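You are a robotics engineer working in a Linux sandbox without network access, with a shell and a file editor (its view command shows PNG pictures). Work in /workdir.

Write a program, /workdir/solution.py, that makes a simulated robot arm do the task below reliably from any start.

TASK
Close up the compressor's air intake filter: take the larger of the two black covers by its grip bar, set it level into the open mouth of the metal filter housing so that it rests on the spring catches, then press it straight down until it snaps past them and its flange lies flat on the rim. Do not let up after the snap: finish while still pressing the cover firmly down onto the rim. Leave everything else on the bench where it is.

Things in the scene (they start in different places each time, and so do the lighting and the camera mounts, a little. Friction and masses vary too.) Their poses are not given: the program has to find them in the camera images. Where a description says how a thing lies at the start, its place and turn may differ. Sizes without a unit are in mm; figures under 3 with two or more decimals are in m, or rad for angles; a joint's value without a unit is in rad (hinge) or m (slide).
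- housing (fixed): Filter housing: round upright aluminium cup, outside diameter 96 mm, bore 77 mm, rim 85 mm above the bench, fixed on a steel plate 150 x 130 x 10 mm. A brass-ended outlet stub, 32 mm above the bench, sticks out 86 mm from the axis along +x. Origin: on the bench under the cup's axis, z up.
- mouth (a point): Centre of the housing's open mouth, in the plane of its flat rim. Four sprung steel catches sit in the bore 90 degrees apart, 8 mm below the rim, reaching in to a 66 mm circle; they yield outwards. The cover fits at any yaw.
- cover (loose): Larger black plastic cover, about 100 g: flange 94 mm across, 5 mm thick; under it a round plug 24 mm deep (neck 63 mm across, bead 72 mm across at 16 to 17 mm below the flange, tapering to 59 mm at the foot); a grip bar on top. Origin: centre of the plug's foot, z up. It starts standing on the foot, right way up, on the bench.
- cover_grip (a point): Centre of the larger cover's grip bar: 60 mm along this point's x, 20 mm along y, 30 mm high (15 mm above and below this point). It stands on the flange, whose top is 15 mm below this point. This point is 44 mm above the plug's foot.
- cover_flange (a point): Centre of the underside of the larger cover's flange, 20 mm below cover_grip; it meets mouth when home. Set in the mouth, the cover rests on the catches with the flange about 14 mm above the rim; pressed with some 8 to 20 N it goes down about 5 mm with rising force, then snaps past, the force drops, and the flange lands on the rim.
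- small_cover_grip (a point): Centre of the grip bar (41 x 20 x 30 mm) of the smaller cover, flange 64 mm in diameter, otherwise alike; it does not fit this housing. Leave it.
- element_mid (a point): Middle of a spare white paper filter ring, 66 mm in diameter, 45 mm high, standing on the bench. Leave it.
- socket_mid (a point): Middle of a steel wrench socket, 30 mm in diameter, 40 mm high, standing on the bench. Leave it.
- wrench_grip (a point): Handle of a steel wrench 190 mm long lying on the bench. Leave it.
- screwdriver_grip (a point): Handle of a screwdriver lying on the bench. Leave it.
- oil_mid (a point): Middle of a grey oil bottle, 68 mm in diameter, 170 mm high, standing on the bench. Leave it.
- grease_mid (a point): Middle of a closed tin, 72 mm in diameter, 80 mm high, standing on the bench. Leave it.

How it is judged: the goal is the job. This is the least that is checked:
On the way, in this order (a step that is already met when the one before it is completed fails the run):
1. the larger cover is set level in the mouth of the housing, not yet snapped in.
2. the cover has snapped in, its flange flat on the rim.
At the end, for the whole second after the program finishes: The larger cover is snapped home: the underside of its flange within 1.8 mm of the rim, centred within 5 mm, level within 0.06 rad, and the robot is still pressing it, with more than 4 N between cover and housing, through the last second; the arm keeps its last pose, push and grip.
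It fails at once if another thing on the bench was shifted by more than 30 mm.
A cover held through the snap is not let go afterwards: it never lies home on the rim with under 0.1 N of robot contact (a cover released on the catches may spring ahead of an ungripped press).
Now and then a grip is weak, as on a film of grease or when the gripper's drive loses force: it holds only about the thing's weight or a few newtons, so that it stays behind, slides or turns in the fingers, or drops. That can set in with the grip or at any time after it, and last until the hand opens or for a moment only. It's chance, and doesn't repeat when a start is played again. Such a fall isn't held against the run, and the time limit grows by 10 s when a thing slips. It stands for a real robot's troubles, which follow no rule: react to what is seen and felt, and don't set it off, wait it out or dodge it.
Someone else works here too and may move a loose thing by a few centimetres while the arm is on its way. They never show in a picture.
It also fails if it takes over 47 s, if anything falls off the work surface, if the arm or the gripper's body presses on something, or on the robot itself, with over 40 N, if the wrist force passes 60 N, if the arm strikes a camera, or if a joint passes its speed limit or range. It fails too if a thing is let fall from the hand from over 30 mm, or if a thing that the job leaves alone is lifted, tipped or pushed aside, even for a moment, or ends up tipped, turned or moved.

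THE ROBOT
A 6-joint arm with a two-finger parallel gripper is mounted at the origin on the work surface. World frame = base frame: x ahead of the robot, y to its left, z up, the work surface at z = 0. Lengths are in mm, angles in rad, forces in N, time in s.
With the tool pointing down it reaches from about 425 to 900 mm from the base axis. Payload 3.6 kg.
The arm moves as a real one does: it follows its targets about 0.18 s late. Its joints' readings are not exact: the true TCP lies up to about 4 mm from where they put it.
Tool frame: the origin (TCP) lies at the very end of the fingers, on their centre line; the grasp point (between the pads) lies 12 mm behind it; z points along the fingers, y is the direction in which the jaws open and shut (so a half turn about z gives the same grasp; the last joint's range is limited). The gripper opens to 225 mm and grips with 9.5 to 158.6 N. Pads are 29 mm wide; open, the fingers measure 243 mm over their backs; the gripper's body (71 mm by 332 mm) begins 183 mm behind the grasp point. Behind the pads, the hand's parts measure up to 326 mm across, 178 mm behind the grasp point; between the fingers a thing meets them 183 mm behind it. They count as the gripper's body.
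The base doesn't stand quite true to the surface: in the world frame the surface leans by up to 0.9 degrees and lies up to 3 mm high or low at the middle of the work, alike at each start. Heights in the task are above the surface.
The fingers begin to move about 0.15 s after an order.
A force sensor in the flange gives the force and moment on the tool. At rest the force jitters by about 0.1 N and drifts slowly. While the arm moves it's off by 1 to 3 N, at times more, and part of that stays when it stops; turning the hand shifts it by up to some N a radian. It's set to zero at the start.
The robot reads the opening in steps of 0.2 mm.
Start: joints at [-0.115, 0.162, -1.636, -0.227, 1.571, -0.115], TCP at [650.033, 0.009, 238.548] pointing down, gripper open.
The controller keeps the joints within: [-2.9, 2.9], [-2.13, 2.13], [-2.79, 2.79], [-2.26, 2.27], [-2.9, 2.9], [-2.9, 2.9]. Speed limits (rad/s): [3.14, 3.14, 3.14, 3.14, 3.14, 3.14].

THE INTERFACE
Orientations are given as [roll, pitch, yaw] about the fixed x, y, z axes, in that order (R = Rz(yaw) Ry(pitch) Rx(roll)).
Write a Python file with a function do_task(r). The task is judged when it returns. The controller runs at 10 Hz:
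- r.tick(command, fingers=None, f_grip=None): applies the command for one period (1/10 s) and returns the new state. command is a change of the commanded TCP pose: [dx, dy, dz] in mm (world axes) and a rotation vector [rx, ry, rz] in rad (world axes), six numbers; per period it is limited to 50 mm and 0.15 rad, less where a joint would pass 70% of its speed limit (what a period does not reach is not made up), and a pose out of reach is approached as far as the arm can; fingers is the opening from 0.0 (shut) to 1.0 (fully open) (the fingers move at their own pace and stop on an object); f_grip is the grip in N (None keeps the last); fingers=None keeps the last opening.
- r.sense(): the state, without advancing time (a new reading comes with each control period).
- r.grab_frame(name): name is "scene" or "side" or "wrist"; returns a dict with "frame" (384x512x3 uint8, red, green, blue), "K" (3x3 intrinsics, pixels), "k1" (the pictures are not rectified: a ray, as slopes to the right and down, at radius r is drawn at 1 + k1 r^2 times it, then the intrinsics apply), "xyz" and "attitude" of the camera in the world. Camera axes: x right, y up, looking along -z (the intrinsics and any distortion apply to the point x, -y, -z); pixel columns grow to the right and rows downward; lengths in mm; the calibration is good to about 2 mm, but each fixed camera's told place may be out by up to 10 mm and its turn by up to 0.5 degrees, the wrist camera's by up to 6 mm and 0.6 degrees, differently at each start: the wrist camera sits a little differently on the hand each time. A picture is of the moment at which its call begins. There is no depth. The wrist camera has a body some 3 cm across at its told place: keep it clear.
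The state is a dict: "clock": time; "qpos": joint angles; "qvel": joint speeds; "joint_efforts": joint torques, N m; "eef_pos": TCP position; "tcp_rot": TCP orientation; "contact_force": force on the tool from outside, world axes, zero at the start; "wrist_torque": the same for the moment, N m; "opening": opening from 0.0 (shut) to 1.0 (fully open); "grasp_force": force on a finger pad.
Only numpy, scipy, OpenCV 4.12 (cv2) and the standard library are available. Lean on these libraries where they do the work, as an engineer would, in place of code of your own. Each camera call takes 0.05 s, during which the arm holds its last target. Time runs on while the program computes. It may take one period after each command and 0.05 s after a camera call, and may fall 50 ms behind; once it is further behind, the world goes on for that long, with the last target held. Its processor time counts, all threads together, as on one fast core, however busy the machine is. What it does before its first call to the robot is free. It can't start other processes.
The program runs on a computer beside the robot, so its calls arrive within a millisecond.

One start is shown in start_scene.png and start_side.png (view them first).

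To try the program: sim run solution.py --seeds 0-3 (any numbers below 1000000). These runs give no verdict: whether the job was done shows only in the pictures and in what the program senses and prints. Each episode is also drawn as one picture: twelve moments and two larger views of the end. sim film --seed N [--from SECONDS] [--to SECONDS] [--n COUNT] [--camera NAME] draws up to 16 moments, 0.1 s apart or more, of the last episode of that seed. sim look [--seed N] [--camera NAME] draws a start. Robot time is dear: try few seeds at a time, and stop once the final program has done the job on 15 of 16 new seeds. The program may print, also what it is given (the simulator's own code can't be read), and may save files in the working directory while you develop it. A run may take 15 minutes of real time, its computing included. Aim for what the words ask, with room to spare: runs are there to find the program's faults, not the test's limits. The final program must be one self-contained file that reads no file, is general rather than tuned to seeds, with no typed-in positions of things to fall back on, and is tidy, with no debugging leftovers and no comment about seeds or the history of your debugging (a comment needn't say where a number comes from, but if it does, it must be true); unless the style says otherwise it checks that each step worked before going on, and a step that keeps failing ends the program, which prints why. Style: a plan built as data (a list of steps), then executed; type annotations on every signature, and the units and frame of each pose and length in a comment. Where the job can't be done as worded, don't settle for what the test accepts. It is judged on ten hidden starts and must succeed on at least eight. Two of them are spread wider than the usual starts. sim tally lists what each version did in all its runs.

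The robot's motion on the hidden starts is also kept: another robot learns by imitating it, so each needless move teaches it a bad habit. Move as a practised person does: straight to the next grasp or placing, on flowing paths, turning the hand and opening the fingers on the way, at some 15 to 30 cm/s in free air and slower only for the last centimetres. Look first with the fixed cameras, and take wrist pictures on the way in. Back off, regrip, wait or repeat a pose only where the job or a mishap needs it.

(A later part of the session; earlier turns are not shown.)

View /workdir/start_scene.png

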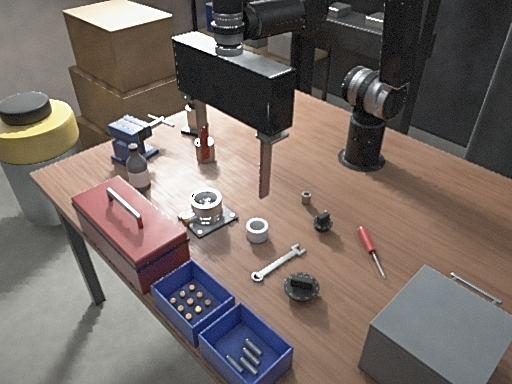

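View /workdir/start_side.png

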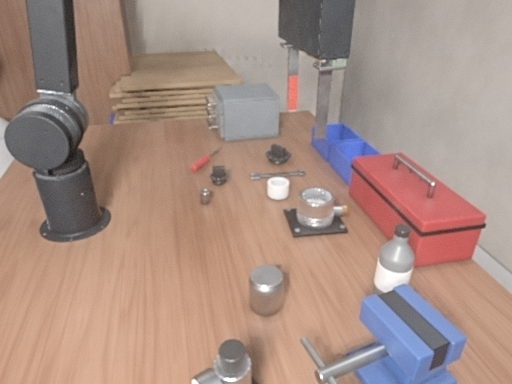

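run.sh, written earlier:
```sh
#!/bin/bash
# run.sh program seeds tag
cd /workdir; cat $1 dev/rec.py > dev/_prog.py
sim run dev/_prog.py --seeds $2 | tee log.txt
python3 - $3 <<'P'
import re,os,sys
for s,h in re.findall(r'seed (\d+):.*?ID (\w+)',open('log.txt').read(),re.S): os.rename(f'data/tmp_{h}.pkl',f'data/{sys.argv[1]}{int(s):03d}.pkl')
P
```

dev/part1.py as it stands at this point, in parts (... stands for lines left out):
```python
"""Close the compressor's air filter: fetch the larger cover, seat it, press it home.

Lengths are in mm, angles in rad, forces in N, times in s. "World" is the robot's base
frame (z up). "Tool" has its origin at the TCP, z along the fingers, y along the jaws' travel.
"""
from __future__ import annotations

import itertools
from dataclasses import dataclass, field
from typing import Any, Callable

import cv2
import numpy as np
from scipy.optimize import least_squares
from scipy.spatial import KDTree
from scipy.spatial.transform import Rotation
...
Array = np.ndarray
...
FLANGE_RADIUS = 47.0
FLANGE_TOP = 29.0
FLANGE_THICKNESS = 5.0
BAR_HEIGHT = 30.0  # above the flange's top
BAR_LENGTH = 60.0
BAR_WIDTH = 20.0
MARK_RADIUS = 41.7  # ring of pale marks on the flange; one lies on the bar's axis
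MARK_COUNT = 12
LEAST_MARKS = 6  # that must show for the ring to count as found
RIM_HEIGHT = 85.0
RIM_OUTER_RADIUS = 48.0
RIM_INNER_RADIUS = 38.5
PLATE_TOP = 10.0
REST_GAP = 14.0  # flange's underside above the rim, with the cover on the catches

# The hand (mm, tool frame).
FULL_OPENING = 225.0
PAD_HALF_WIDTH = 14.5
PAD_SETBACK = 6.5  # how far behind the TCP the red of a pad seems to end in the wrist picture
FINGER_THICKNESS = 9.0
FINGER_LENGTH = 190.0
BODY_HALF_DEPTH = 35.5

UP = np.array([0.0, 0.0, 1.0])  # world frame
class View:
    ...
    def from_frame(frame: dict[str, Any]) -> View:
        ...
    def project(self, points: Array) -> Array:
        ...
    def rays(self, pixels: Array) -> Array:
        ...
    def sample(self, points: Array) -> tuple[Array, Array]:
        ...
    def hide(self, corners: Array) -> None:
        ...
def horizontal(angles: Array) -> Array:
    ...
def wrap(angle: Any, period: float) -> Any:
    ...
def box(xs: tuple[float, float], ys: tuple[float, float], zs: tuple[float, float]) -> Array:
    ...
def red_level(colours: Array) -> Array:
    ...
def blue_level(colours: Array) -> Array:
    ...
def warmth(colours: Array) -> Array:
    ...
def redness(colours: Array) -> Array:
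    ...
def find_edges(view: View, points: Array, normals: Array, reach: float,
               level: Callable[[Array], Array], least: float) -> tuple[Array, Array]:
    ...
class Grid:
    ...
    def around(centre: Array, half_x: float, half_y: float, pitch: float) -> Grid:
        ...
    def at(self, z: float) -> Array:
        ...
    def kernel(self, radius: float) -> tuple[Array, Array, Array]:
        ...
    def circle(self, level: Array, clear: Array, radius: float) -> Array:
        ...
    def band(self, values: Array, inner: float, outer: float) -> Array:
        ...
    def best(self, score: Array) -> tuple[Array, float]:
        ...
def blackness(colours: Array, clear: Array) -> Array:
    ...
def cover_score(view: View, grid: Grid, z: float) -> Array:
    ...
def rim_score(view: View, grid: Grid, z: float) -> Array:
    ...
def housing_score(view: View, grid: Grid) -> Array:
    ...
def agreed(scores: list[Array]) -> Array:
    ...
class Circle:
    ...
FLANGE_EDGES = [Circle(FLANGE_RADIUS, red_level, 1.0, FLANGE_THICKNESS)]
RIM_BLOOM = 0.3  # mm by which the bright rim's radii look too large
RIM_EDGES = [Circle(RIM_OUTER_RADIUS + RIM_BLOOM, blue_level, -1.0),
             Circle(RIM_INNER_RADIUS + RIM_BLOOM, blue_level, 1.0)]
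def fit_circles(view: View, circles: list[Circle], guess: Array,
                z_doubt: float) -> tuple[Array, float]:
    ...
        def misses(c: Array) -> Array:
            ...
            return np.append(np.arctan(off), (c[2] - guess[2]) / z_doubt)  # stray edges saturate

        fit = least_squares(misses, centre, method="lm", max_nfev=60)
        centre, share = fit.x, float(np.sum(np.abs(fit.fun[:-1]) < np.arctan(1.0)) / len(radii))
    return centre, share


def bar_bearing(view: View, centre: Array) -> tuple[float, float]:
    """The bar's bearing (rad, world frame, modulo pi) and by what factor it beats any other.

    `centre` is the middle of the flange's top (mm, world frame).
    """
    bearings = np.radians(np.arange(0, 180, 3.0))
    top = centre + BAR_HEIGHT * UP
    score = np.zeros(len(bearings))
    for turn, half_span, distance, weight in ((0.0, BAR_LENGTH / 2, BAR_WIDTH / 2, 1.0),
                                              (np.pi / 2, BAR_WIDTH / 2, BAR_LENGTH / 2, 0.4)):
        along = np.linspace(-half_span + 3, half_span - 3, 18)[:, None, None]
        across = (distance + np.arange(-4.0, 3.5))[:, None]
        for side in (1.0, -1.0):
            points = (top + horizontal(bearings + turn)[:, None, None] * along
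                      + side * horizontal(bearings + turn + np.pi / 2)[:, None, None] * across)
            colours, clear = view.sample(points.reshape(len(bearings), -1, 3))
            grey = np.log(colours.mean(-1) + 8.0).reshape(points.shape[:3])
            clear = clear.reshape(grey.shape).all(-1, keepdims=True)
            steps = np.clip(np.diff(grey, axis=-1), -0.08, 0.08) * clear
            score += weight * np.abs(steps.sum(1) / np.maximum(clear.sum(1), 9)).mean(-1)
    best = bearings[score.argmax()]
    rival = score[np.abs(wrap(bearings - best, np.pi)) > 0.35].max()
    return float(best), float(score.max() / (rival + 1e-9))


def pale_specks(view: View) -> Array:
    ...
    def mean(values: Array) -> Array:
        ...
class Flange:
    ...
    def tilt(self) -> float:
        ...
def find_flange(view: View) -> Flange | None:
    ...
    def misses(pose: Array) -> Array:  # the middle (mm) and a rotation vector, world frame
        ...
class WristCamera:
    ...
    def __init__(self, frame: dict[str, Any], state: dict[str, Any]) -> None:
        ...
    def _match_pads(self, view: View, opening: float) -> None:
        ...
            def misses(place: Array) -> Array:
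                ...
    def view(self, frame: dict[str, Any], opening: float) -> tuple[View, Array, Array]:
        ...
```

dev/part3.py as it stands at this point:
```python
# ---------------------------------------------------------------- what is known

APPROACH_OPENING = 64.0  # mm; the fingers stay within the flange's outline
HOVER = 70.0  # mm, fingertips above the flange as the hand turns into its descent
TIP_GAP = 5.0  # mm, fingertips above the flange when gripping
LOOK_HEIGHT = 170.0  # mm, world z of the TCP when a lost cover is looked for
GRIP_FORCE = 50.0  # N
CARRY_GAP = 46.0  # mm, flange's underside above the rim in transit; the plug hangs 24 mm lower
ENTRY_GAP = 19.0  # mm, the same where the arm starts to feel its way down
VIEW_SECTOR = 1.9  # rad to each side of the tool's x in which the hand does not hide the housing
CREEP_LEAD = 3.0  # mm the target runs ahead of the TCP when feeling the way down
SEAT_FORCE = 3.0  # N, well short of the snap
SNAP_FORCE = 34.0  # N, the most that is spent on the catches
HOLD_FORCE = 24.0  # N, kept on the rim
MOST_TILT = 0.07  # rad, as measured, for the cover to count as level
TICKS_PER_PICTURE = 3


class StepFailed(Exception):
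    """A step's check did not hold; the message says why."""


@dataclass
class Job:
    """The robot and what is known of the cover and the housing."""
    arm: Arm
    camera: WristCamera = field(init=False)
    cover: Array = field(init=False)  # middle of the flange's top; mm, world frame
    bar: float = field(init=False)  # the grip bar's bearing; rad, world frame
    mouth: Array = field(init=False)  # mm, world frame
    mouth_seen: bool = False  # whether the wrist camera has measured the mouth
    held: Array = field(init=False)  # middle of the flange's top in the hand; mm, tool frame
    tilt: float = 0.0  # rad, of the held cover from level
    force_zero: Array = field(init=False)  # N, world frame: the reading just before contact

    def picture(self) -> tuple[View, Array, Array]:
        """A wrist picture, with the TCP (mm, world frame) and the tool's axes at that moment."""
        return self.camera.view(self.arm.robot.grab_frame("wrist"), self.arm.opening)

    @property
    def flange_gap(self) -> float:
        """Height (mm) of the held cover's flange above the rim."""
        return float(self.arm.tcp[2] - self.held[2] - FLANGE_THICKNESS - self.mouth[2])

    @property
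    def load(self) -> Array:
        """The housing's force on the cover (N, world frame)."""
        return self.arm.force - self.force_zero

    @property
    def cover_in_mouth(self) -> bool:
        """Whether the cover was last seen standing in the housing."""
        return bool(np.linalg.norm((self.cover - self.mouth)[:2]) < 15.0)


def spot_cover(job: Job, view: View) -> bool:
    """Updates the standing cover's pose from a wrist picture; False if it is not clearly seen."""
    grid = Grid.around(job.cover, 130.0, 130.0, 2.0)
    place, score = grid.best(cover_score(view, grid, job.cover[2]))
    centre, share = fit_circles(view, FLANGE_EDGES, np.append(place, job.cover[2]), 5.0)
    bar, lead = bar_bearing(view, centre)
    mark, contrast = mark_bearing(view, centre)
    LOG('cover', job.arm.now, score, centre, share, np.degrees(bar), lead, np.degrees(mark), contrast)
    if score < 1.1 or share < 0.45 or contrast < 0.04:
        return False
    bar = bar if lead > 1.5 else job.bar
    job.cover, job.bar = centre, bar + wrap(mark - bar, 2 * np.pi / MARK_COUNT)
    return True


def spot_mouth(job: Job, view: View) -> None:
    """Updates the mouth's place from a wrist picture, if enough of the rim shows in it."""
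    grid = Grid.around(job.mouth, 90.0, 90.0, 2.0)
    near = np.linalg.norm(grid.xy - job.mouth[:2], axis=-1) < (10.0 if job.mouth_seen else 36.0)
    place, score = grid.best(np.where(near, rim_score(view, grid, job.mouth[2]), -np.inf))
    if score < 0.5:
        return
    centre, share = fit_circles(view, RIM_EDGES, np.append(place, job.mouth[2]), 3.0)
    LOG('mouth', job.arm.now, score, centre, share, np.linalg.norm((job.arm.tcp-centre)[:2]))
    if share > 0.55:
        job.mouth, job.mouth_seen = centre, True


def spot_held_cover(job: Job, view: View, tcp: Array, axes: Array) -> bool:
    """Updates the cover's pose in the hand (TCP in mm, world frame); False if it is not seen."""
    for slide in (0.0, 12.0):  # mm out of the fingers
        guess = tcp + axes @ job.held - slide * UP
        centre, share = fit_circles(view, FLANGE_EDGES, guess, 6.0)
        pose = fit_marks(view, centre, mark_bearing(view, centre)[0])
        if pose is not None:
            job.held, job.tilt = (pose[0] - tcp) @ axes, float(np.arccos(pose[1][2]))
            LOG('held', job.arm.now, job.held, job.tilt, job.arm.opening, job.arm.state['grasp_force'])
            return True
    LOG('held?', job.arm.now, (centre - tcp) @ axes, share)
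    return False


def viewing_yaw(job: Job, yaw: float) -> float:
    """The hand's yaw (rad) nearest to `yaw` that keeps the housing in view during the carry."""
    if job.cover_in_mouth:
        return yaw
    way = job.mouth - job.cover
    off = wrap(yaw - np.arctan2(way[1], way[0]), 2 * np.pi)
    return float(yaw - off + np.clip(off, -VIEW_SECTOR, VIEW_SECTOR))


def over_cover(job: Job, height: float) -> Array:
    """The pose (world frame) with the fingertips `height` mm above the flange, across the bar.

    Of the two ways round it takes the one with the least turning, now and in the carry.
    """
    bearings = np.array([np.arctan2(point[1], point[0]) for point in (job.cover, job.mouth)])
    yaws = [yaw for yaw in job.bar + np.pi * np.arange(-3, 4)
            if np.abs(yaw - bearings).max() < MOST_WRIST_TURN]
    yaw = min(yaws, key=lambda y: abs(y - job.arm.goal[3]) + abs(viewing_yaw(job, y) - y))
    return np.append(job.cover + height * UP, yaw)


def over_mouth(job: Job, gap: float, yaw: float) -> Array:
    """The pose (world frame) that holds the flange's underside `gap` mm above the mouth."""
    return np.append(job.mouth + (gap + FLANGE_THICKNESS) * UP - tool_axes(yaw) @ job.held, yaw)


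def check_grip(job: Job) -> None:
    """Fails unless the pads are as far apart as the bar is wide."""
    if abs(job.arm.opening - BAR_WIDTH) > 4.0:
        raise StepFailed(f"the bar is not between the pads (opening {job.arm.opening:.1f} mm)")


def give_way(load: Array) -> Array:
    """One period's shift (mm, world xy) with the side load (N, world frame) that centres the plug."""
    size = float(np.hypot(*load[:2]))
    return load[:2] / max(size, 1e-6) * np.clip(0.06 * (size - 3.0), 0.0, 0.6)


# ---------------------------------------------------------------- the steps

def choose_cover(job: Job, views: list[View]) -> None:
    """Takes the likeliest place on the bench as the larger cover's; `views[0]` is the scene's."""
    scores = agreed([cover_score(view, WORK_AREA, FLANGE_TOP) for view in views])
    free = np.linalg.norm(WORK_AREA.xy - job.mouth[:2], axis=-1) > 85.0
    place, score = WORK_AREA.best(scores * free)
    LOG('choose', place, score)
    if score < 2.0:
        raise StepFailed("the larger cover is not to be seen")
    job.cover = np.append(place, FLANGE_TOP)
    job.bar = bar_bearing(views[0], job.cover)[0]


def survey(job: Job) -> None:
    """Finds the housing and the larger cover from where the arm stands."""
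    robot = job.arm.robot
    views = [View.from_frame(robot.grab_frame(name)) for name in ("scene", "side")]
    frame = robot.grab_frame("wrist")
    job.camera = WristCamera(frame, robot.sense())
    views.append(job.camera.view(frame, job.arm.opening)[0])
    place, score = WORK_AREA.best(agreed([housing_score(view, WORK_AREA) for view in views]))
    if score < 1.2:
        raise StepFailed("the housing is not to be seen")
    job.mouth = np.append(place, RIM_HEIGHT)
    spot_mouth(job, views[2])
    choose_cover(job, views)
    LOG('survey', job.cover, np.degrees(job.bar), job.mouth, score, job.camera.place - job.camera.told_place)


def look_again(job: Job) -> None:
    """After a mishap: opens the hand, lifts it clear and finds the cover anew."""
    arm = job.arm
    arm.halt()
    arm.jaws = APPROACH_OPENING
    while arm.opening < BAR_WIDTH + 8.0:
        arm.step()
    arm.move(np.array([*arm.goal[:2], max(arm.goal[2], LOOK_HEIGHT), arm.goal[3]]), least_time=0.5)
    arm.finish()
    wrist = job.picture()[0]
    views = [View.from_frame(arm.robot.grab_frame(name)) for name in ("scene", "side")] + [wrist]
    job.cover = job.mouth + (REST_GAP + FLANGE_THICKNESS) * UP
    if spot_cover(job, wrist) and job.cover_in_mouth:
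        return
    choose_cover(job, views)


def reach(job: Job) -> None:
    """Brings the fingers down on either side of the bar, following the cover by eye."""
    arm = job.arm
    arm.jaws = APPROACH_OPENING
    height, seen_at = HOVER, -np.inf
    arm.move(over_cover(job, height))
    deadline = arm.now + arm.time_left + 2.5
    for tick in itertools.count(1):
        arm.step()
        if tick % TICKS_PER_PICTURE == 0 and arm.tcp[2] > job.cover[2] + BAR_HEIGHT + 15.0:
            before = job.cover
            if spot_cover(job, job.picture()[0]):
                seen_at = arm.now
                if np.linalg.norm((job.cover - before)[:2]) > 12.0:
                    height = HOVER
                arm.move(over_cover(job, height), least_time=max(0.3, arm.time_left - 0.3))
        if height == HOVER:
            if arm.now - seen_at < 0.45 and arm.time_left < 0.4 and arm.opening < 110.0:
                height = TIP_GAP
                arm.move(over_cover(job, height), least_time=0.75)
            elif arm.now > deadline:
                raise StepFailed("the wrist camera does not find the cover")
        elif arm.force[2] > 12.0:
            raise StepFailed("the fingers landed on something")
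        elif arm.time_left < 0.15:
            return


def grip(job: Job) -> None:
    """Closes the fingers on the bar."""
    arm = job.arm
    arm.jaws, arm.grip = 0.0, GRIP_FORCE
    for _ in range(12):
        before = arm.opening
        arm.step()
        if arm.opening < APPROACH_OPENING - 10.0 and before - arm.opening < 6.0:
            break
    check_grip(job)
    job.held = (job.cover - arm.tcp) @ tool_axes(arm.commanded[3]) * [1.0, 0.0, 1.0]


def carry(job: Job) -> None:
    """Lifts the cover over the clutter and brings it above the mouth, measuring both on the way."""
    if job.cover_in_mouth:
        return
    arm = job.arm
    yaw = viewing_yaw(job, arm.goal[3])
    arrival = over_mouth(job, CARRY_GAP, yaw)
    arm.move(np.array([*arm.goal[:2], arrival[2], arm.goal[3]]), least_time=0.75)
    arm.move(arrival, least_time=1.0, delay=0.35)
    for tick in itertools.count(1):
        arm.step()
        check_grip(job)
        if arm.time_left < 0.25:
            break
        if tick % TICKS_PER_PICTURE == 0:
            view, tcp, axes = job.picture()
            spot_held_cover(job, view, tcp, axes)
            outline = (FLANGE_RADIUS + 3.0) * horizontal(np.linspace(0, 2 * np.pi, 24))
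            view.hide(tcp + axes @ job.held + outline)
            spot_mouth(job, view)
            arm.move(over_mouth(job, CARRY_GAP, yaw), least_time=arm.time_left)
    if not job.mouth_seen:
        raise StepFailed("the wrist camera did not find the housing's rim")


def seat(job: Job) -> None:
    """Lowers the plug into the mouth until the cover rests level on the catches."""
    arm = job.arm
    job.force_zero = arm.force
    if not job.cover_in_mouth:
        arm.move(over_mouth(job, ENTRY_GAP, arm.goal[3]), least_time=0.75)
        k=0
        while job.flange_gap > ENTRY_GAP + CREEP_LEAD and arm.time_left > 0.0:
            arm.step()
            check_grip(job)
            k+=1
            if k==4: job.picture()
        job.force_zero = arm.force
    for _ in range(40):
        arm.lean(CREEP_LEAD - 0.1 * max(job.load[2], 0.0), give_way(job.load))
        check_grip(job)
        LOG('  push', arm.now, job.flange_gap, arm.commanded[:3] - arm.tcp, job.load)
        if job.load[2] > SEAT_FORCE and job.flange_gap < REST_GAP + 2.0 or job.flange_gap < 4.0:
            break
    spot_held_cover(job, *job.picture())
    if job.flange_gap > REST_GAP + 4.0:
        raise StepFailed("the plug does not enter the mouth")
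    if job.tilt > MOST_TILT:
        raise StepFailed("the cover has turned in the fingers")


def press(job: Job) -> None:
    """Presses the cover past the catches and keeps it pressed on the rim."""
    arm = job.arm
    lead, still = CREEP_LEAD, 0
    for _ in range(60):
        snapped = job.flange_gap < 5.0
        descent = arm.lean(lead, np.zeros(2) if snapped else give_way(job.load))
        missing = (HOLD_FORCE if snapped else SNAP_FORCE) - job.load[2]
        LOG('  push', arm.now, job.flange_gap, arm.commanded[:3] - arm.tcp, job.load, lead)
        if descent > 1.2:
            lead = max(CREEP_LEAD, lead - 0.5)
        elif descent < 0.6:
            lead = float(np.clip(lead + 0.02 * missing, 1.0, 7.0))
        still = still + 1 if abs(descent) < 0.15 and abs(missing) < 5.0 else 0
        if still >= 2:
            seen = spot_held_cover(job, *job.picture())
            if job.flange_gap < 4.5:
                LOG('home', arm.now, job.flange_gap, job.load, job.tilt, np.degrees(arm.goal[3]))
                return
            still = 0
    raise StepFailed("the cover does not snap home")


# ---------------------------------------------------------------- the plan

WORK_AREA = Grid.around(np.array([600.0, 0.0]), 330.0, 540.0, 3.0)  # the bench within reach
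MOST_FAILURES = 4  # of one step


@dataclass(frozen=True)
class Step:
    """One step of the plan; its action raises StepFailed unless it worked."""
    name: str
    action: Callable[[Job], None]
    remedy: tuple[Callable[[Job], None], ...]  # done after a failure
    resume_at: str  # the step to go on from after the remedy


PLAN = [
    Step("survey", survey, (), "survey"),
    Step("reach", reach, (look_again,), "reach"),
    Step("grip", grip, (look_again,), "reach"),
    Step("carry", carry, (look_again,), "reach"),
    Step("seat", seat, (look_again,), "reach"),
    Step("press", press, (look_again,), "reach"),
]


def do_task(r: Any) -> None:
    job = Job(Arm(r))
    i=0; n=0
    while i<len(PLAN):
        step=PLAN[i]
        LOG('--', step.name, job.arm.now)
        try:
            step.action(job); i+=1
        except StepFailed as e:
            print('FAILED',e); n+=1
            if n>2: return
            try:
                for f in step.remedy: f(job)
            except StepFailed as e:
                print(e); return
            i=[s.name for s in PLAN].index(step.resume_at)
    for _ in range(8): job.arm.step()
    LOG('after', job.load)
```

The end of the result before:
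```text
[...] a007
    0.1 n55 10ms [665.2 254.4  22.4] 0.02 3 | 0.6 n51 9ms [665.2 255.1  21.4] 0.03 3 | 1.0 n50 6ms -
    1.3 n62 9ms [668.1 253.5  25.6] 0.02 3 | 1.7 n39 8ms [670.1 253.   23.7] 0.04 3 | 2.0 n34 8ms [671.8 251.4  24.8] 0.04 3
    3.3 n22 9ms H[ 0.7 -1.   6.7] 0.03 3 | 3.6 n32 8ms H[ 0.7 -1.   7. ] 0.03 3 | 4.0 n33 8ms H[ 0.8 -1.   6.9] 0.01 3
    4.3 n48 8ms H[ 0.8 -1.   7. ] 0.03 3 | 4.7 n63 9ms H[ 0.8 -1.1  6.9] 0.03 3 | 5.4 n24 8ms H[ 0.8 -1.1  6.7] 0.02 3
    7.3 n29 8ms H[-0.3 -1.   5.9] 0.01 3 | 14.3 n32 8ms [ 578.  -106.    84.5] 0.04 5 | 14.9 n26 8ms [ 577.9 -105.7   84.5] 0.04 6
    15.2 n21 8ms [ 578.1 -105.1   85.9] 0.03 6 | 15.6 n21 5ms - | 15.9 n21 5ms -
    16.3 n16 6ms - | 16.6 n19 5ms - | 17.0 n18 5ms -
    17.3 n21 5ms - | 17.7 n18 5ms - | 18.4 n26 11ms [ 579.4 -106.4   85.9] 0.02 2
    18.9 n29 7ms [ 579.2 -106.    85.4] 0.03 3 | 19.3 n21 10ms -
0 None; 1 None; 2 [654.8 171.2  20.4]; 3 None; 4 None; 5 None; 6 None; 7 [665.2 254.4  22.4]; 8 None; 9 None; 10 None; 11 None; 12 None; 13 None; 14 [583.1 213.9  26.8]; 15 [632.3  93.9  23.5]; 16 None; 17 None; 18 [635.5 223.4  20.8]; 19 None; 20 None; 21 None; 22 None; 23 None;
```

```bash
cd /workdir/dev; python3 - <<'E'
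s=open('part1.py').read()
s=s.replace('''def bar_bearing(view: View, centre: Array)''','''def bar_bearing(view: View, top: Array)''').replace("`centre` is the middle of the flange's top (mm, world frame).\n    \"\"\"\n    bearings","`top` is the middle of the bar's top face (mm, world frame).\n    \"\"\"\n    bearings").replace("    top = centre + BAR_HEIGHT * UP\n","")
open('part1.py','w').write(s)
E
cat > part3.py <<'E'
# ---------------------------------------------------------------- what is known

APPROACH_OPENING = 64.0  # mm; the fingers stay within the flange's outline
HOVER = 70.0  # mm, fingertips above the flange as the hand turns into its descent
TIP_GAP = 5.0  # mm, fingertips above the flange when gripping
LOOK_HEIGHT = 170.0  # mm, world z of the TCP when a lost cover is looked for
GRIP_FORCE = 50.0  # N
CARRY_GAP = 46.0  # mm, flange's underside above the rim in transit; the plug hangs 24 mm lower
ENTRY_GAP = 19.0  # mm, the same where the arm starts to feel its way down
HOME_GAP = 3.5  # mm, the most that is measured with the flange on the rim; the snap is near 9
VIEW_SECTOR = 1.9  # rad to each side of the tool's x in which the hand does not hide the housing
CREEP_LEAD = 3.2  # mm that the target runs ahead of the TCP on the way to the catches
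LANDING_LEAD = 2.2  # mm, the same on the way to the rim, which does not yield
SEAT_FORCE = 2.5  # N, well short of the snap
SNAP_FORCE = 27.0  # N, the most that is spent on the catches
HOLD_FORCE = 16.0  # N, the least that is kept on the rim
MOST_LOAD = 38.0  # N in any direction; beyond it the arm eases off
MOST_TILT = 0.08  # rad, as measured, for the cover to count as level
TICKS_PER_PICTURE = 3
WORK_AREA = Grid.around(np.array([600.0, 0.0]), 330.0, 540.0, 3.0)  # the bench within reach


class Mishap(Exception):
    """A step's check did not hold; the message says why."""


class NothingFound(Mishap):
    """The first look does not show the parts."""


class CoverLost(Mishap):
    """The cover is not, or not properly, in the hand, and it is safe to open the fingers."""


class MouthMissed(Mishap):
    """The cover is in the hand but cannot be brought into the mouth."""


class NotHome(Mishap):
    """The cover is in the mouth but is not seen to lie on the rim."""


@dataclass
class Job:
    """The robot and what is known of the cover and the housing."""
    arm: Arm
    camera: WristCamera = field(init=False)
    cover: Array = field(init=False)  # middle of the flange's top, unheld; mm, world frame
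    normal: Array = field(init=False)  # of the flange, unheld; world frame
    bar: float = field(init=False)  # the grip bar's bearing; rad, world frame
    mouth: Array = field(init=False)  # mm, world frame
    mouth_seen: bool = False  # whether the wrist camera has measured the mouth
    held: Array = field(init=False)  # middle of the flange's top in the hand; mm, tool frame
    held_normal: Array = field(init=False)  # of the flange in the hand; tool frame
    force_zero: Array = field(init=False)  # N, world frame: the reading just before contact

    def picture(self) -> tuple[View, Array, Array]:
        """A wrist picture, with the TCP (mm, world frame) and the tool's axes at that moment."""
        return self.camera.view(self.arm.robot.grab_frame("wrist"), self.arm.opening)

    @property
    def flange_gap(self) -> float:
        """Height (mm) of the held cover's flange above the rim."""
        return float(self.arm.tcp[2] - self.held[2] - FLANGE_THICKNESS - self.mouth[2])

    @property
    def load(self) -> Array:
        """The housing's force on the cover (N, world frame)."""
        return self.arm.force - self.force_zero

    @property
    def cover_in_mouth(self) -> bool:
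        """Whether the cover stood in the housing when it was last seen unheld."""
        return bool(np.linalg.norm((self.cover - self.mouth)[:2]) < 15.0)


def choose_cover(job: Job, views: list[View]) -> None:
    """Takes the likeliest place on the bench as the larger cover's; `views[0]` is the scene's."""
    scores = agreed([cover_score(view, WORK_AREA, FLANGE_TOP) for view in views])
    free = np.linalg.norm(WORK_AREA.xy - job.mouth[:2], axis=-1) > 105.0
    place, score = WORK_AREA.best(scores * free)
    LOG('choose', place, score)
    job.cover, job.normal = np.append(place, FLANGE_TOP), UP
    job.bar = bar_bearing(views[0], job.cover + BAR_HEIGHT * UP)[0]


def spot_cover(job: Job, view: View) -> bool:
    """Updates the unheld cover's pose from a wrist picture; False if it is not clearly seen.

    The marks show it anywhere; failing them, its outline shows it near where it was.
    """
    flange = find_flange(view)
    if flange is not None:
        job.cover, job.normal = flange.centre, flange.normal if flange.tilt > MOST_TILT else UP
    else:
        grid = Grid.around(job.cover, 130.0, 130.0, 2.0)
        place, score = grid.best(cover_score(view, grid, job.cover[2]))
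        centre, share = fit_circles(view, FLANGE_EDGES, np.append(place, job.cover[2]), 3.0)
        if score < 1.3 or share < 0.5:
            return False
        job.cover = centre
    bar, lead = bar_bearing(view, job.cover + BAR_HEIGHT * job.normal)
    if lead > 1.5:
        job.bar = bar
    if flange is not None:
        job.bar += wrap(flange.mark - job.bar, 2 * np.pi / MARK_COUNT)
    LOG('cover', job.arm.now, flange is not None, job.cover, job.normal, np.degrees(bar), lead, np.degrees(job.bar))
    return True


def spot_mouth(job: Job, view: View) -> None:
    """Updates the mouth's place from a wrist picture, if enough of the rim shows in it."""
    grid = Grid.around(job.mouth, 90.0, 90.0, 2.0)
    near = np.linalg.norm(grid.xy - job.mouth[:2], axis=-1) < (12.0 if job.mouth_seen else 36.0)
    place, score = grid.best(np.where(near, rim_score(view, grid, job.mouth[2]), -np.inf))
    if score < 0.5:
        return
    centre, share = fit_circles(view, RIM_EDGES, np.append(place, job.mouth[2]), 3.0)
    LOG('mouth', job.arm.now, score, centre, share, np.linalg.norm((job.arm.tcp-centre)[:2]))
    if share > 0.55:
        job.mouth, job.mouth_seen = centre, True


def spot_held_cover(job: Job, view: View, tcp: Array, axes: Array) -> bool:
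    """Updates the cover's pose in the hand (TCP in mm, world frame); False if it is not seen."""
    flange = find_flange(view)
    if flange is None:
        LOG('held?', job.arm.now)
        return False
    place = (flange.centre - tcp) @ axes
    if place[2] > BAR_HEIGHT or abs(place[0]) > BAR_LENGTH:
        raise CoverLost("the cover has slipped out of the fingers")
    job.held, job.held_normal = place, flange.normal @ axes
    LOG('held', job.arm.now, job.held, flange.tilt, job.arm.opening, job.arm.state['grasp_force'], job.arm.grip)
    return True


def viewing_yaw(job: Job, yaw: float) -> float:
    """The hand's yaw (rad) nearest to `yaw` that keeps the housing in view during the carry."""
    if job.cover_in_mouth:
        return yaw
    way = job.mouth - job.cover
    off = wrap(yaw - np.arctan2(way[1], way[0]), 2 * np.pi)
    turned = yaw - off + np.clip(off, -VIEW_SECTOR, VIEW_SECTOR)
    bearing = np.arctan2(job.mouth[1], job.mouth[0])
    return float(np.clip(turned, bearing - MOST_WRIST_TURN, bearing + MOST_WRIST_TURN))


def over_cover(job: Job, height: float) -> Array:
    """The pose (world frame) with the fingertips `height` mm above the flange, across the bar.

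    Of the two ways round it takes the one with the least turning, now and in the carry.
    """
    bearing = np.arctan2(job.cover[1], job.cover[0])
    yaws = [y for y in job.bar + np.pi * np.arange(-3, 4) if abs(y - bearing) < MOST_WRIST_TURN]
    yaw = min(yaws, key=lambda y: abs(y - job.arm.goal[3]) + abs(viewing_yaw(job, y) - y))
    lean = job.normal * [1.0, 1.0, 0.0]
    high_side = APPROACH_OPENING / 2 * np.linalg.norm(lean)
    return np.append(job.cover + BAR_HEIGHT / 2 * lean + (height + high_side) * UP, yaw)


def over_mouth(job: Job, gap: float, yaw: float) -> Array:
    """The pose (world frame) with the plug over the mouth and the flange `gap` mm above it."""
    plug = job.held - FLANGE_TOP * job.held_normal * [1.0, 0.0, 0.0]  # it swings only between the pads
    return np.append(job.mouth + (gap + FLANGE_THICKNESS) * UP - tool_axes(yaw) @ plug, yaw)


def check_grip(job: Job) -> None:
    """Fails unless the bar is between the pads, and squeezes harder while the grip feels weak."""
    arm = job.arm
    if arm.opening < BAR_WIDTH - 4.0:
        raise CoverLost("the fingers have closed on nothing")
    felt = float(arm.state["grasp_force"])
    if abs(felt - GRIP_FORCE) > 0.3 * GRIP_FORCE and abs(felt - job.felt) < 1.0:
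        arm.grip = float(np.clip(arm.grip * GRIP_FORCE / max(felt, 1.0), GRIP_FORCE, 150.0))
    job.felt = felt


def give_way(load: Array) -> Array:
    """One period's shift (mm, world xy) with the side load (N, world frame) that centres the plug."""
    size = float(np.hypot(*load[:2]))
    return load[:2] / max(size, 1e-6) * np.clip(0.06 * (size - 4.0), 0.0, 0.6)


# ---------------------------------------------------------------- the steps

def survey(job: Job) -> None:
    """Finds the housing and the larger cover from where the arm stands."""
    robot = job.arm.robot
    views = [View.from_frame(robot.grab_frame(name)) for name in ("scene", "side")]
    frame = robot.grab_frame("wrist")
    job.camera = WristCamera(frame, robot.sense())
    views.append(job.camera.view(frame, job.arm.opening)[0])
    place, score = WORK_AREA.best(agreed([housing_score(view, WORK_AREA) for view in views]))
    if score < 1.2:
        raise NothingFound("the housing is not to be seen")
    job.mouth = np.append(place, RIM_HEIGHT)
    spot_mouth(job, views[2])
    choose_cover(job, views)
    spot_cover(job, views[2])
    LOG('survey', job.cover, np.degrees(job.bar), job.mouth, score, job.camera.place - job.camera.told_place)


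def reach(job: Job) -> None:
    """Brings the fingers down on either side of the bar, following the cover by eye."""
    arm = job.arm
    arm.jaws = APPROACH_OPENING
    height, seen_at = HOVER, -np.inf
    arm.move(over_cover(job, height))
    deadline = arm.now + arm.time_left + 1.0
    for tick in itertools.count(1):
        arm.step()
        if tick % TICKS_PER_PICTURE == 0 and arm.tcp[2] > job.cover[2] + BAR_HEIGHT + 15.0:
            before = job.cover
            if spot_cover(job, job.picture()[0]):
                seen_at = arm.now
                if np.linalg.norm((job.cover - before)[:2]) > 12.0:
                    height = HOVER
                arm.move(over_cover(job, height), least_time=max(0.3, arm.time_left - 0.3))
        if height == HOVER:
            if arm.now - seen_at < 0.45 and arm.time_left < 0.4 and arm.opening < 110.0:
                height = TIP_GAP
                arm.move(over_cover(job, height), least_time=0.75)
            elif arm.now > max(deadline, seen_at + 2.0):
                raise CoverLost("the wrist camera does not find the cover")
        elif arm.force[2] > 12.0:
            raise CoverLost("the fingers landed on something")
        elif arm.time_left < 0.15:
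            return


def grip(job: Job) -> None:
    """Closes the fingers on the bar."""
    arm = job.arm
    arm.jaws, arm.grip = 0.0, GRIP_FORCE
    for _ in range(12):
        arm.step()
        if arm.opening < BAR_WIDTH + 1.5:
            break
    if abs(arm.opening - BAR_WIDTH) > 4.0:
        raise CoverLost(f"the pads did not close on the bar (opening {arm.opening:.1f} mm)")
    job.held = (job.cover - arm.tcp) @ tool_axes(arm.commanded[3]) * [1.0, 0.0, 1.0]
    job.held_normal = job.normal @ tool_axes(arm.commanded[3])
    job.felt = 0.0


def carry(job: Job) -> None:
    """Lifts the cover over the clutter and brings it above the mouth, measuring both on the way."""
    if job.cover_in_mouth:
        return
    arm = job.arm
    yaw = viewing_yaw(job, arm.goal[3])
    arrival = over_mouth(job, CARRY_GAP, yaw)
    arm.move(np.array([*arm.goal[:2], arrival[2], arm.goal[3]]), least_time=0.75)
    arm.move(arrival, least_time=1.0, delay=0.35)
    for tick in itertools.count(1):
        arm.step()
        check_grip(job)
        if arm.time_left < 0.25:
            break
        if tick % TICKS_PER_PICTURE == 0:
            view, tcp, axes = job.picture()
            spot_held_cover(job, view, tcp, axes)
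            outline = (FLANGE_RADIUS + 3.0) * horizontal(np.linspace(0, 2 * np.pi, 24))
            view.hide(tcp + axes @ job.held + outline)
            spot_mouth(job, view)
            arm.move(over_mouth(job, CARRY_GAP, yaw), least_time=arm.time_left)
    if not job.mouth_seen:
        raise MouthMissed("the wrist camera did not find the housing's rim")


def lower(job: Job) -> None:
    """Brings the plug's foot down into the mouth."""
    arm = job.arm
    if not job.cover_in_mouth:
        arm.move(over_mouth(job, ENTRY_GAP, arm.goal[3]), least_time=0.7)
    while arm.time_left > 0.0 or arm.tcp[2] - arm.commanded[2] > CREEP_LEAD + 1.5:
        arm.step()
        check_grip(job)
        if arm.force[2] > 12.0:
            raise MouthMissed("the plug landed on the rim")
    job.force_zero = arm.force


def seat(job: Job) -> None:
    """Feels the way down until the cover rests on the catches, and checks that it is level."""
    arm = job.arm
    for _ in range(25):
        arm.lean(CREEP_LEAD - 0.15 * np.clip(job.load[2], 0.0, 15.0), give_way(job.load))
        check_grip(job)
        LOG('  push', arm.now, job.flange_gap, arm.commanded[:3] - arm.tcp, job.load)
        if job.flange_gap < REST_GAP + (2.0 if job.load[2] > SEAT_FORCE else -5.0):
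            break
    spot_held_cover(job, *job.picture())
    if job.flange_gap > REST_GAP + 8.0:
        raise MouthMissed("the plug does not enter the mouth")
    if abs(job.held_normal[0]) > MOST_TILT and job.flange_gap > HOME_GAP:
        raise CoverLost("the cover has turned in the fingers")


def press(job: Job) -> None:
    """Presses the cover past the catches, checks that it is home and keeps it pressed there."""
    arm = job.arm
    lead, slow, final_force = CREEP_LEAD, 0, HOLD_FORCE
    for _ in range(60):
        near_rim = job.flange_gap < 6.0
        descent = arm.lean(lead, np.zeros(2) if near_rim else give_way(job.load))
        slow = slow + 1 if descent < 0.45 else 0
        firm = job.load[2] >= (final_force if near_rim else SNAP_FORCE)
        LOG('  push', arm.now, job.flange_gap, arm.commanded[:3] - arm.tcp, job.load, lead)
        if np.linalg.norm(job.load) > MOST_LOAD:
            lead = min(lead, 1.0)
        elif descent > 0.7 and job.load[2] < 5.0 and job.flange_gap < REST_GAP - 3.0:
            lead = LANDING_LEAD  # the catches have given way
        elif not firm and slow >= (3 if near_rim else 1):
            lead += 0.12 if near_rim else 0.25
        if firm and slow >= 3 and descent < 0.1:
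            if spot_held_cover(job, *job.picture()) and job.flange_gap < HOME_GAP:
                LOG('home', arm.now, job.flange_gap, job.load, np.degrees(arm.goal[3]))
                return
            slow, final_force = 0, SNAP_FORCE
    raise NotHome("the flange is not seen to reach the rim")


def look_again(job: Job) -> None:
    """Opens the hand, lifts it clear and finds the cover anew."""
    arm = job.arm
    arm.halt()
    arm.jaws = APPROACH_OPENING
    for _ in range(3):
        arm.step()
    arm.move(np.array([*arm.goal[:2], max(arm.goal[2], LOOK_HEIGHT), arm.goal[3]]), least_time=0.3)
    arm.finish()
    wrist = job.picture()[0]
    choose_cover(job, [View.from_frame(arm.robot.grab_frame(name)) for name in ("scene", "side")] + [wrist])
    spot_cover(job, wrist)


def stand_off(job: Job) -> None:
    """Lifts the held cover out of the way, so that the carry measures the rim afresh."""
    arm = job.arm
    arm.halt()
    above = over_mouth(job, CARRY_GAP, arm.goal[3])
    aside = 130.0 * np.append(tool_axes(above[3])[:, 1], 0.0)
    arm.move(np.array([*arm.goal[:2], *above[2:]]), least_time=0.5)
    arm.move(above + aside * np.sign(aside[:2] @ (job.cover - job.mouth)[:2] + 1e-6), delay=0.4)
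    arm.finish()
    check_grip(job)
    job.cover, job.mouth_seen = arm.goal[:3], False


def slacken(job: Job) -> None:
    """Eases the grip, so that a jammed cover can right itself under the fingertips."""
    job.arm.grip = LIGHTEST_GRIP


# ---------------------------------------------------------------- the plan

Step = Callable[[Job], None]  # raises a Mishap unless it worked

FETCH: list[Step] = [reach, grip]
FIT: list[Step] = [carry, lower, seat, press]
PLAN: list[Step] = [survey, *FETCH, *FIT]
PLAN_AFTER: dict[type[Mishap], list[Step]] = {
    NothingFound: PLAN,
    CoverLost: [look_again, *FETCH, *FIT],
    MouthMissed: [stand_off, *FIT],
    NotHome: [slacken, press],
}
MOST_MISHAPS: dict[type[Mishap], int] = {NothingFound: 2, CoverLost: 4, MouthMissed: 2, NotHome: 1}


def do_task(r: Any) -> None:
    """Carries out the plan; a mishap replaces the rest of it, until one has come too often."""
    job = Job(Arm(r))
    steps = list(PLAN)
    mishaps: Counter[type[Mishap]] = Counter()
    while steps:
        step = steps.pop(0)
        LOG('--', step.__name__, job.arm.now)
        try:
            step(job)
        except Mishap as mishap:
            kind = type(mishap)
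            mishaps[kind] += 1
            if mishaps[kind] > MOST_MISHAPS[kind]:
                print(f"Giving up: {step.__name__} keeps failing: {mishap}.")
                return
            print(f"{step.__name__} failed: {mishap}; recovering.")
            steps = list(PLAN_AFTER[kind])
    print("The cover is home and is being held down.")
E
sed -i 's/^import itertools/import itertools\nfrom collections import Counter/; s/^FULL_OPENING = 225.0/FULL_OPENING = 225.0\nLIGHTEST_GRIP = 10.0  # N/' part1.py
cat >> log.py <<'E'
_t0=do_task
def do_task(r):
    _t0(r)
    for _ in range(10): s=r.tick([0]*6)
    LOG('after',s['clock'],s['contact_force'])
E
cat part1.py part2.py part3.py log.py > v.py; ./run.sh dev/v.py 5-7 a | grep -v '^    cover\|drawn\|^    --'
```

```text
seed 5: stopped at 2.12 s: the program stopped with an error, or used up its computing time (2.12 s, 0.22 s of it while the program computed)
  peaks (forces smoothed over 0.04 s; joint_speed as a share of its limit): {'wrist_N': 3.15, 'joint_speed': 0.47}
  printed:
    Traceback (most recent call last):
      File "/workdir/dev/_prog.py", line 952, in do_task
        try: _task(q)
             ~~~~~^^^
      File "/workdir/dev/_prog.py", line 936, in do_task
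        _t0(r)
        ~~~^^^
      File "/workdir/dev/_prog.py", line 922, in do_task
        step(job)
        ~~~~^^^^^
      File "/workdir/dev/_prog.py", line 755, in reach
        if spot_cover(job, job.picture()[0]):
           ~~~~~~~~~~^^^^^^^^^^^^^^^^^^^^^^^
      File "/workdir/dev/_prog.py", line 647, in spot_cover
        LOG('cover', job.arm.now, flange is not None, job.cover, job.normal, np.degrees(bar), lead, np.degrees(job.bar))
        ~~~^^^^^^^^^^^^^^^^^^^^^^^^^^^^^^^^^^^^^^^^^^^^^^^^^^^^^^^^^^^^^^^^^^^^^^^^^^^^^^^^^^^^^^^^^^^^^^^^^^^^^^^^^^^^^
      File "/workdir/dev/_prog.py", line 933, in LOG
        print(*[x if isinstance(x,str) else np.round(x,2).tolist() for x in a])
                                            ~~~~~~~~^^^^^
    numpy._core._exceptions._UFuncOutputCastingError: Cannot cast ufunc 'multiply' output from dtype('float64') to dtype('bool') with casting rule 'same_kind'
    mouth 0.28 0.67 [585.6, -188.6, 78.28] 0.43 199.26
    choose [390.0, 237.0] 3.93
    survey [390.0, 237.0, 29.0] 111.0 [594.0, -198.0, 85.0] 3.07 [-5.39, -3.38, -2.51]
    ID 1f4e02
seed 6: stopped at 1.73 s: the program stopped with an error, or used up its computing time (1.73 s, 0.18 s of it while the program computed)
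  peaks (forces smoothed over 0.04 s; joint_speed as a share of its limit): {'wrist_N': 3.17, 'joint_speed': 0.38}
  printed:
    Traceback (most recent call last):
      File "/workdir/dev/_prog.py", line 952, in do_task
        try: _task(q)
             ~~~~~^^^
      File "/workdir/dev/_prog.py", line 936, in do_task
        _t0(r)
        ~~~^^^
      File "/workdir/dev/_prog.py", line 922, in do_task
        step(job)
        ~~~~^^^^^
      File "/workdir/dev/_prog.py", line 755, in reach
        if spot_cover(job, job.picture()[0]):
           ~~~~~~~~~~^^^^^^^^^^^^^^^^^^^^^^^
      File "/workdir/dev/_prog.py", line 647, in spot_cover
        LOG('cover', job.arm.now, flange is not None, job.cover, job.normal, np.degrees(bar), lead, np.degrees(job.bar))
        ~~~^^^^^^^^^^^^^^^^^^^^^^^^^^^^^^^^^^^^^^^^^^^^^^^^^^^^^^^^^^^^^^^^^^^^^^^^^^^^^^^^^^^^^^^^^^^^^^^^^^^^^^^^^^^^^
      File "/workdir/dev/_prog.py", line 933, in LOG
        print(*[x if isinstance(x,str) else np.round(x,2).tolist() for x in a])
                                            ~~~~~~~~^^^^^
    numpy._core._exceptions._UFuncOutputCastingError: Cannot cast ufunc 'multiply' output from dtype('float64') to dtype('bool') with casting rule 'same_kind'
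    choose [423.0, 258.0] 3.87
    survey [423.0, 258.0, 29.0] 132.0 [456.0, -147.0, 85.0] 2.03 [0.59, -3.08, 3.93]
    ID b6fb9e
seed 7: stopped at 0.33 s: the program stopped with an error, or used up its computing time (0.33 s, 0.17 s of it while the program computed)
  peaks (forces smoothed over 0.04 s; joint_speed as a share of its limit): {'wrist_N': 0.3, 'joint_speed': 0.0}
  printed:
    Traceback (most recent call last):
      File "/workdir/dev/_prog.py", line 952, in do_task
        try: _task(q)
             ~~~~~^^^
      File "/workdir/dev/_prog.py", line 936, in do_task
        _t0(r)
        ~~~^^^
      File "/workdir/dev/_prog.py", line 922, in do_task
        step(job)
        ~~~~^^^^^
      File "/workdir/dev/_prog.py", line 740, in survey
        spot_cover(job, views[2])
        ~~~~~~~~~~^^^^^^^^^^^^^^^
      File "/workdir/dev/_prog.py", line 647, in spot_cover
        LOG('cover', job.arm.now, flange is not None, job.cover, job.normal, np.degrees(bar), lead, np.degrees(job.bar))
        ~~~^^^^^^^^^^^^^^^^^^^^^^^^^^^^^^^^^^^^^^^^^^^^^^^^^^^^^^^^^^^^^^^^^^^^^^^^^^^^^^^^^^^^^^^^^^^^^^^^^^^^^^^^^^^^^
      File "/workdir/dev/_prog.py", line 933, in LOG
        print(*[x if isinstance(x,str) else np.round(x,2).tolist() for x in a])
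                                            ~~~~~~~~^^^^^
    numpy._core._exceptions._UFuncOutputCastingError: Cannot cast ufunc 'multiply' output from dtype('float64') to dtype('bool') with casting rule 'same_kind'
    mouth 0.26 1.13 [575.38, -110.77, 81.24] 0.84 133.44
    choose [666.0, 252.0] 6.27
    ID fa03bf
3 run
```

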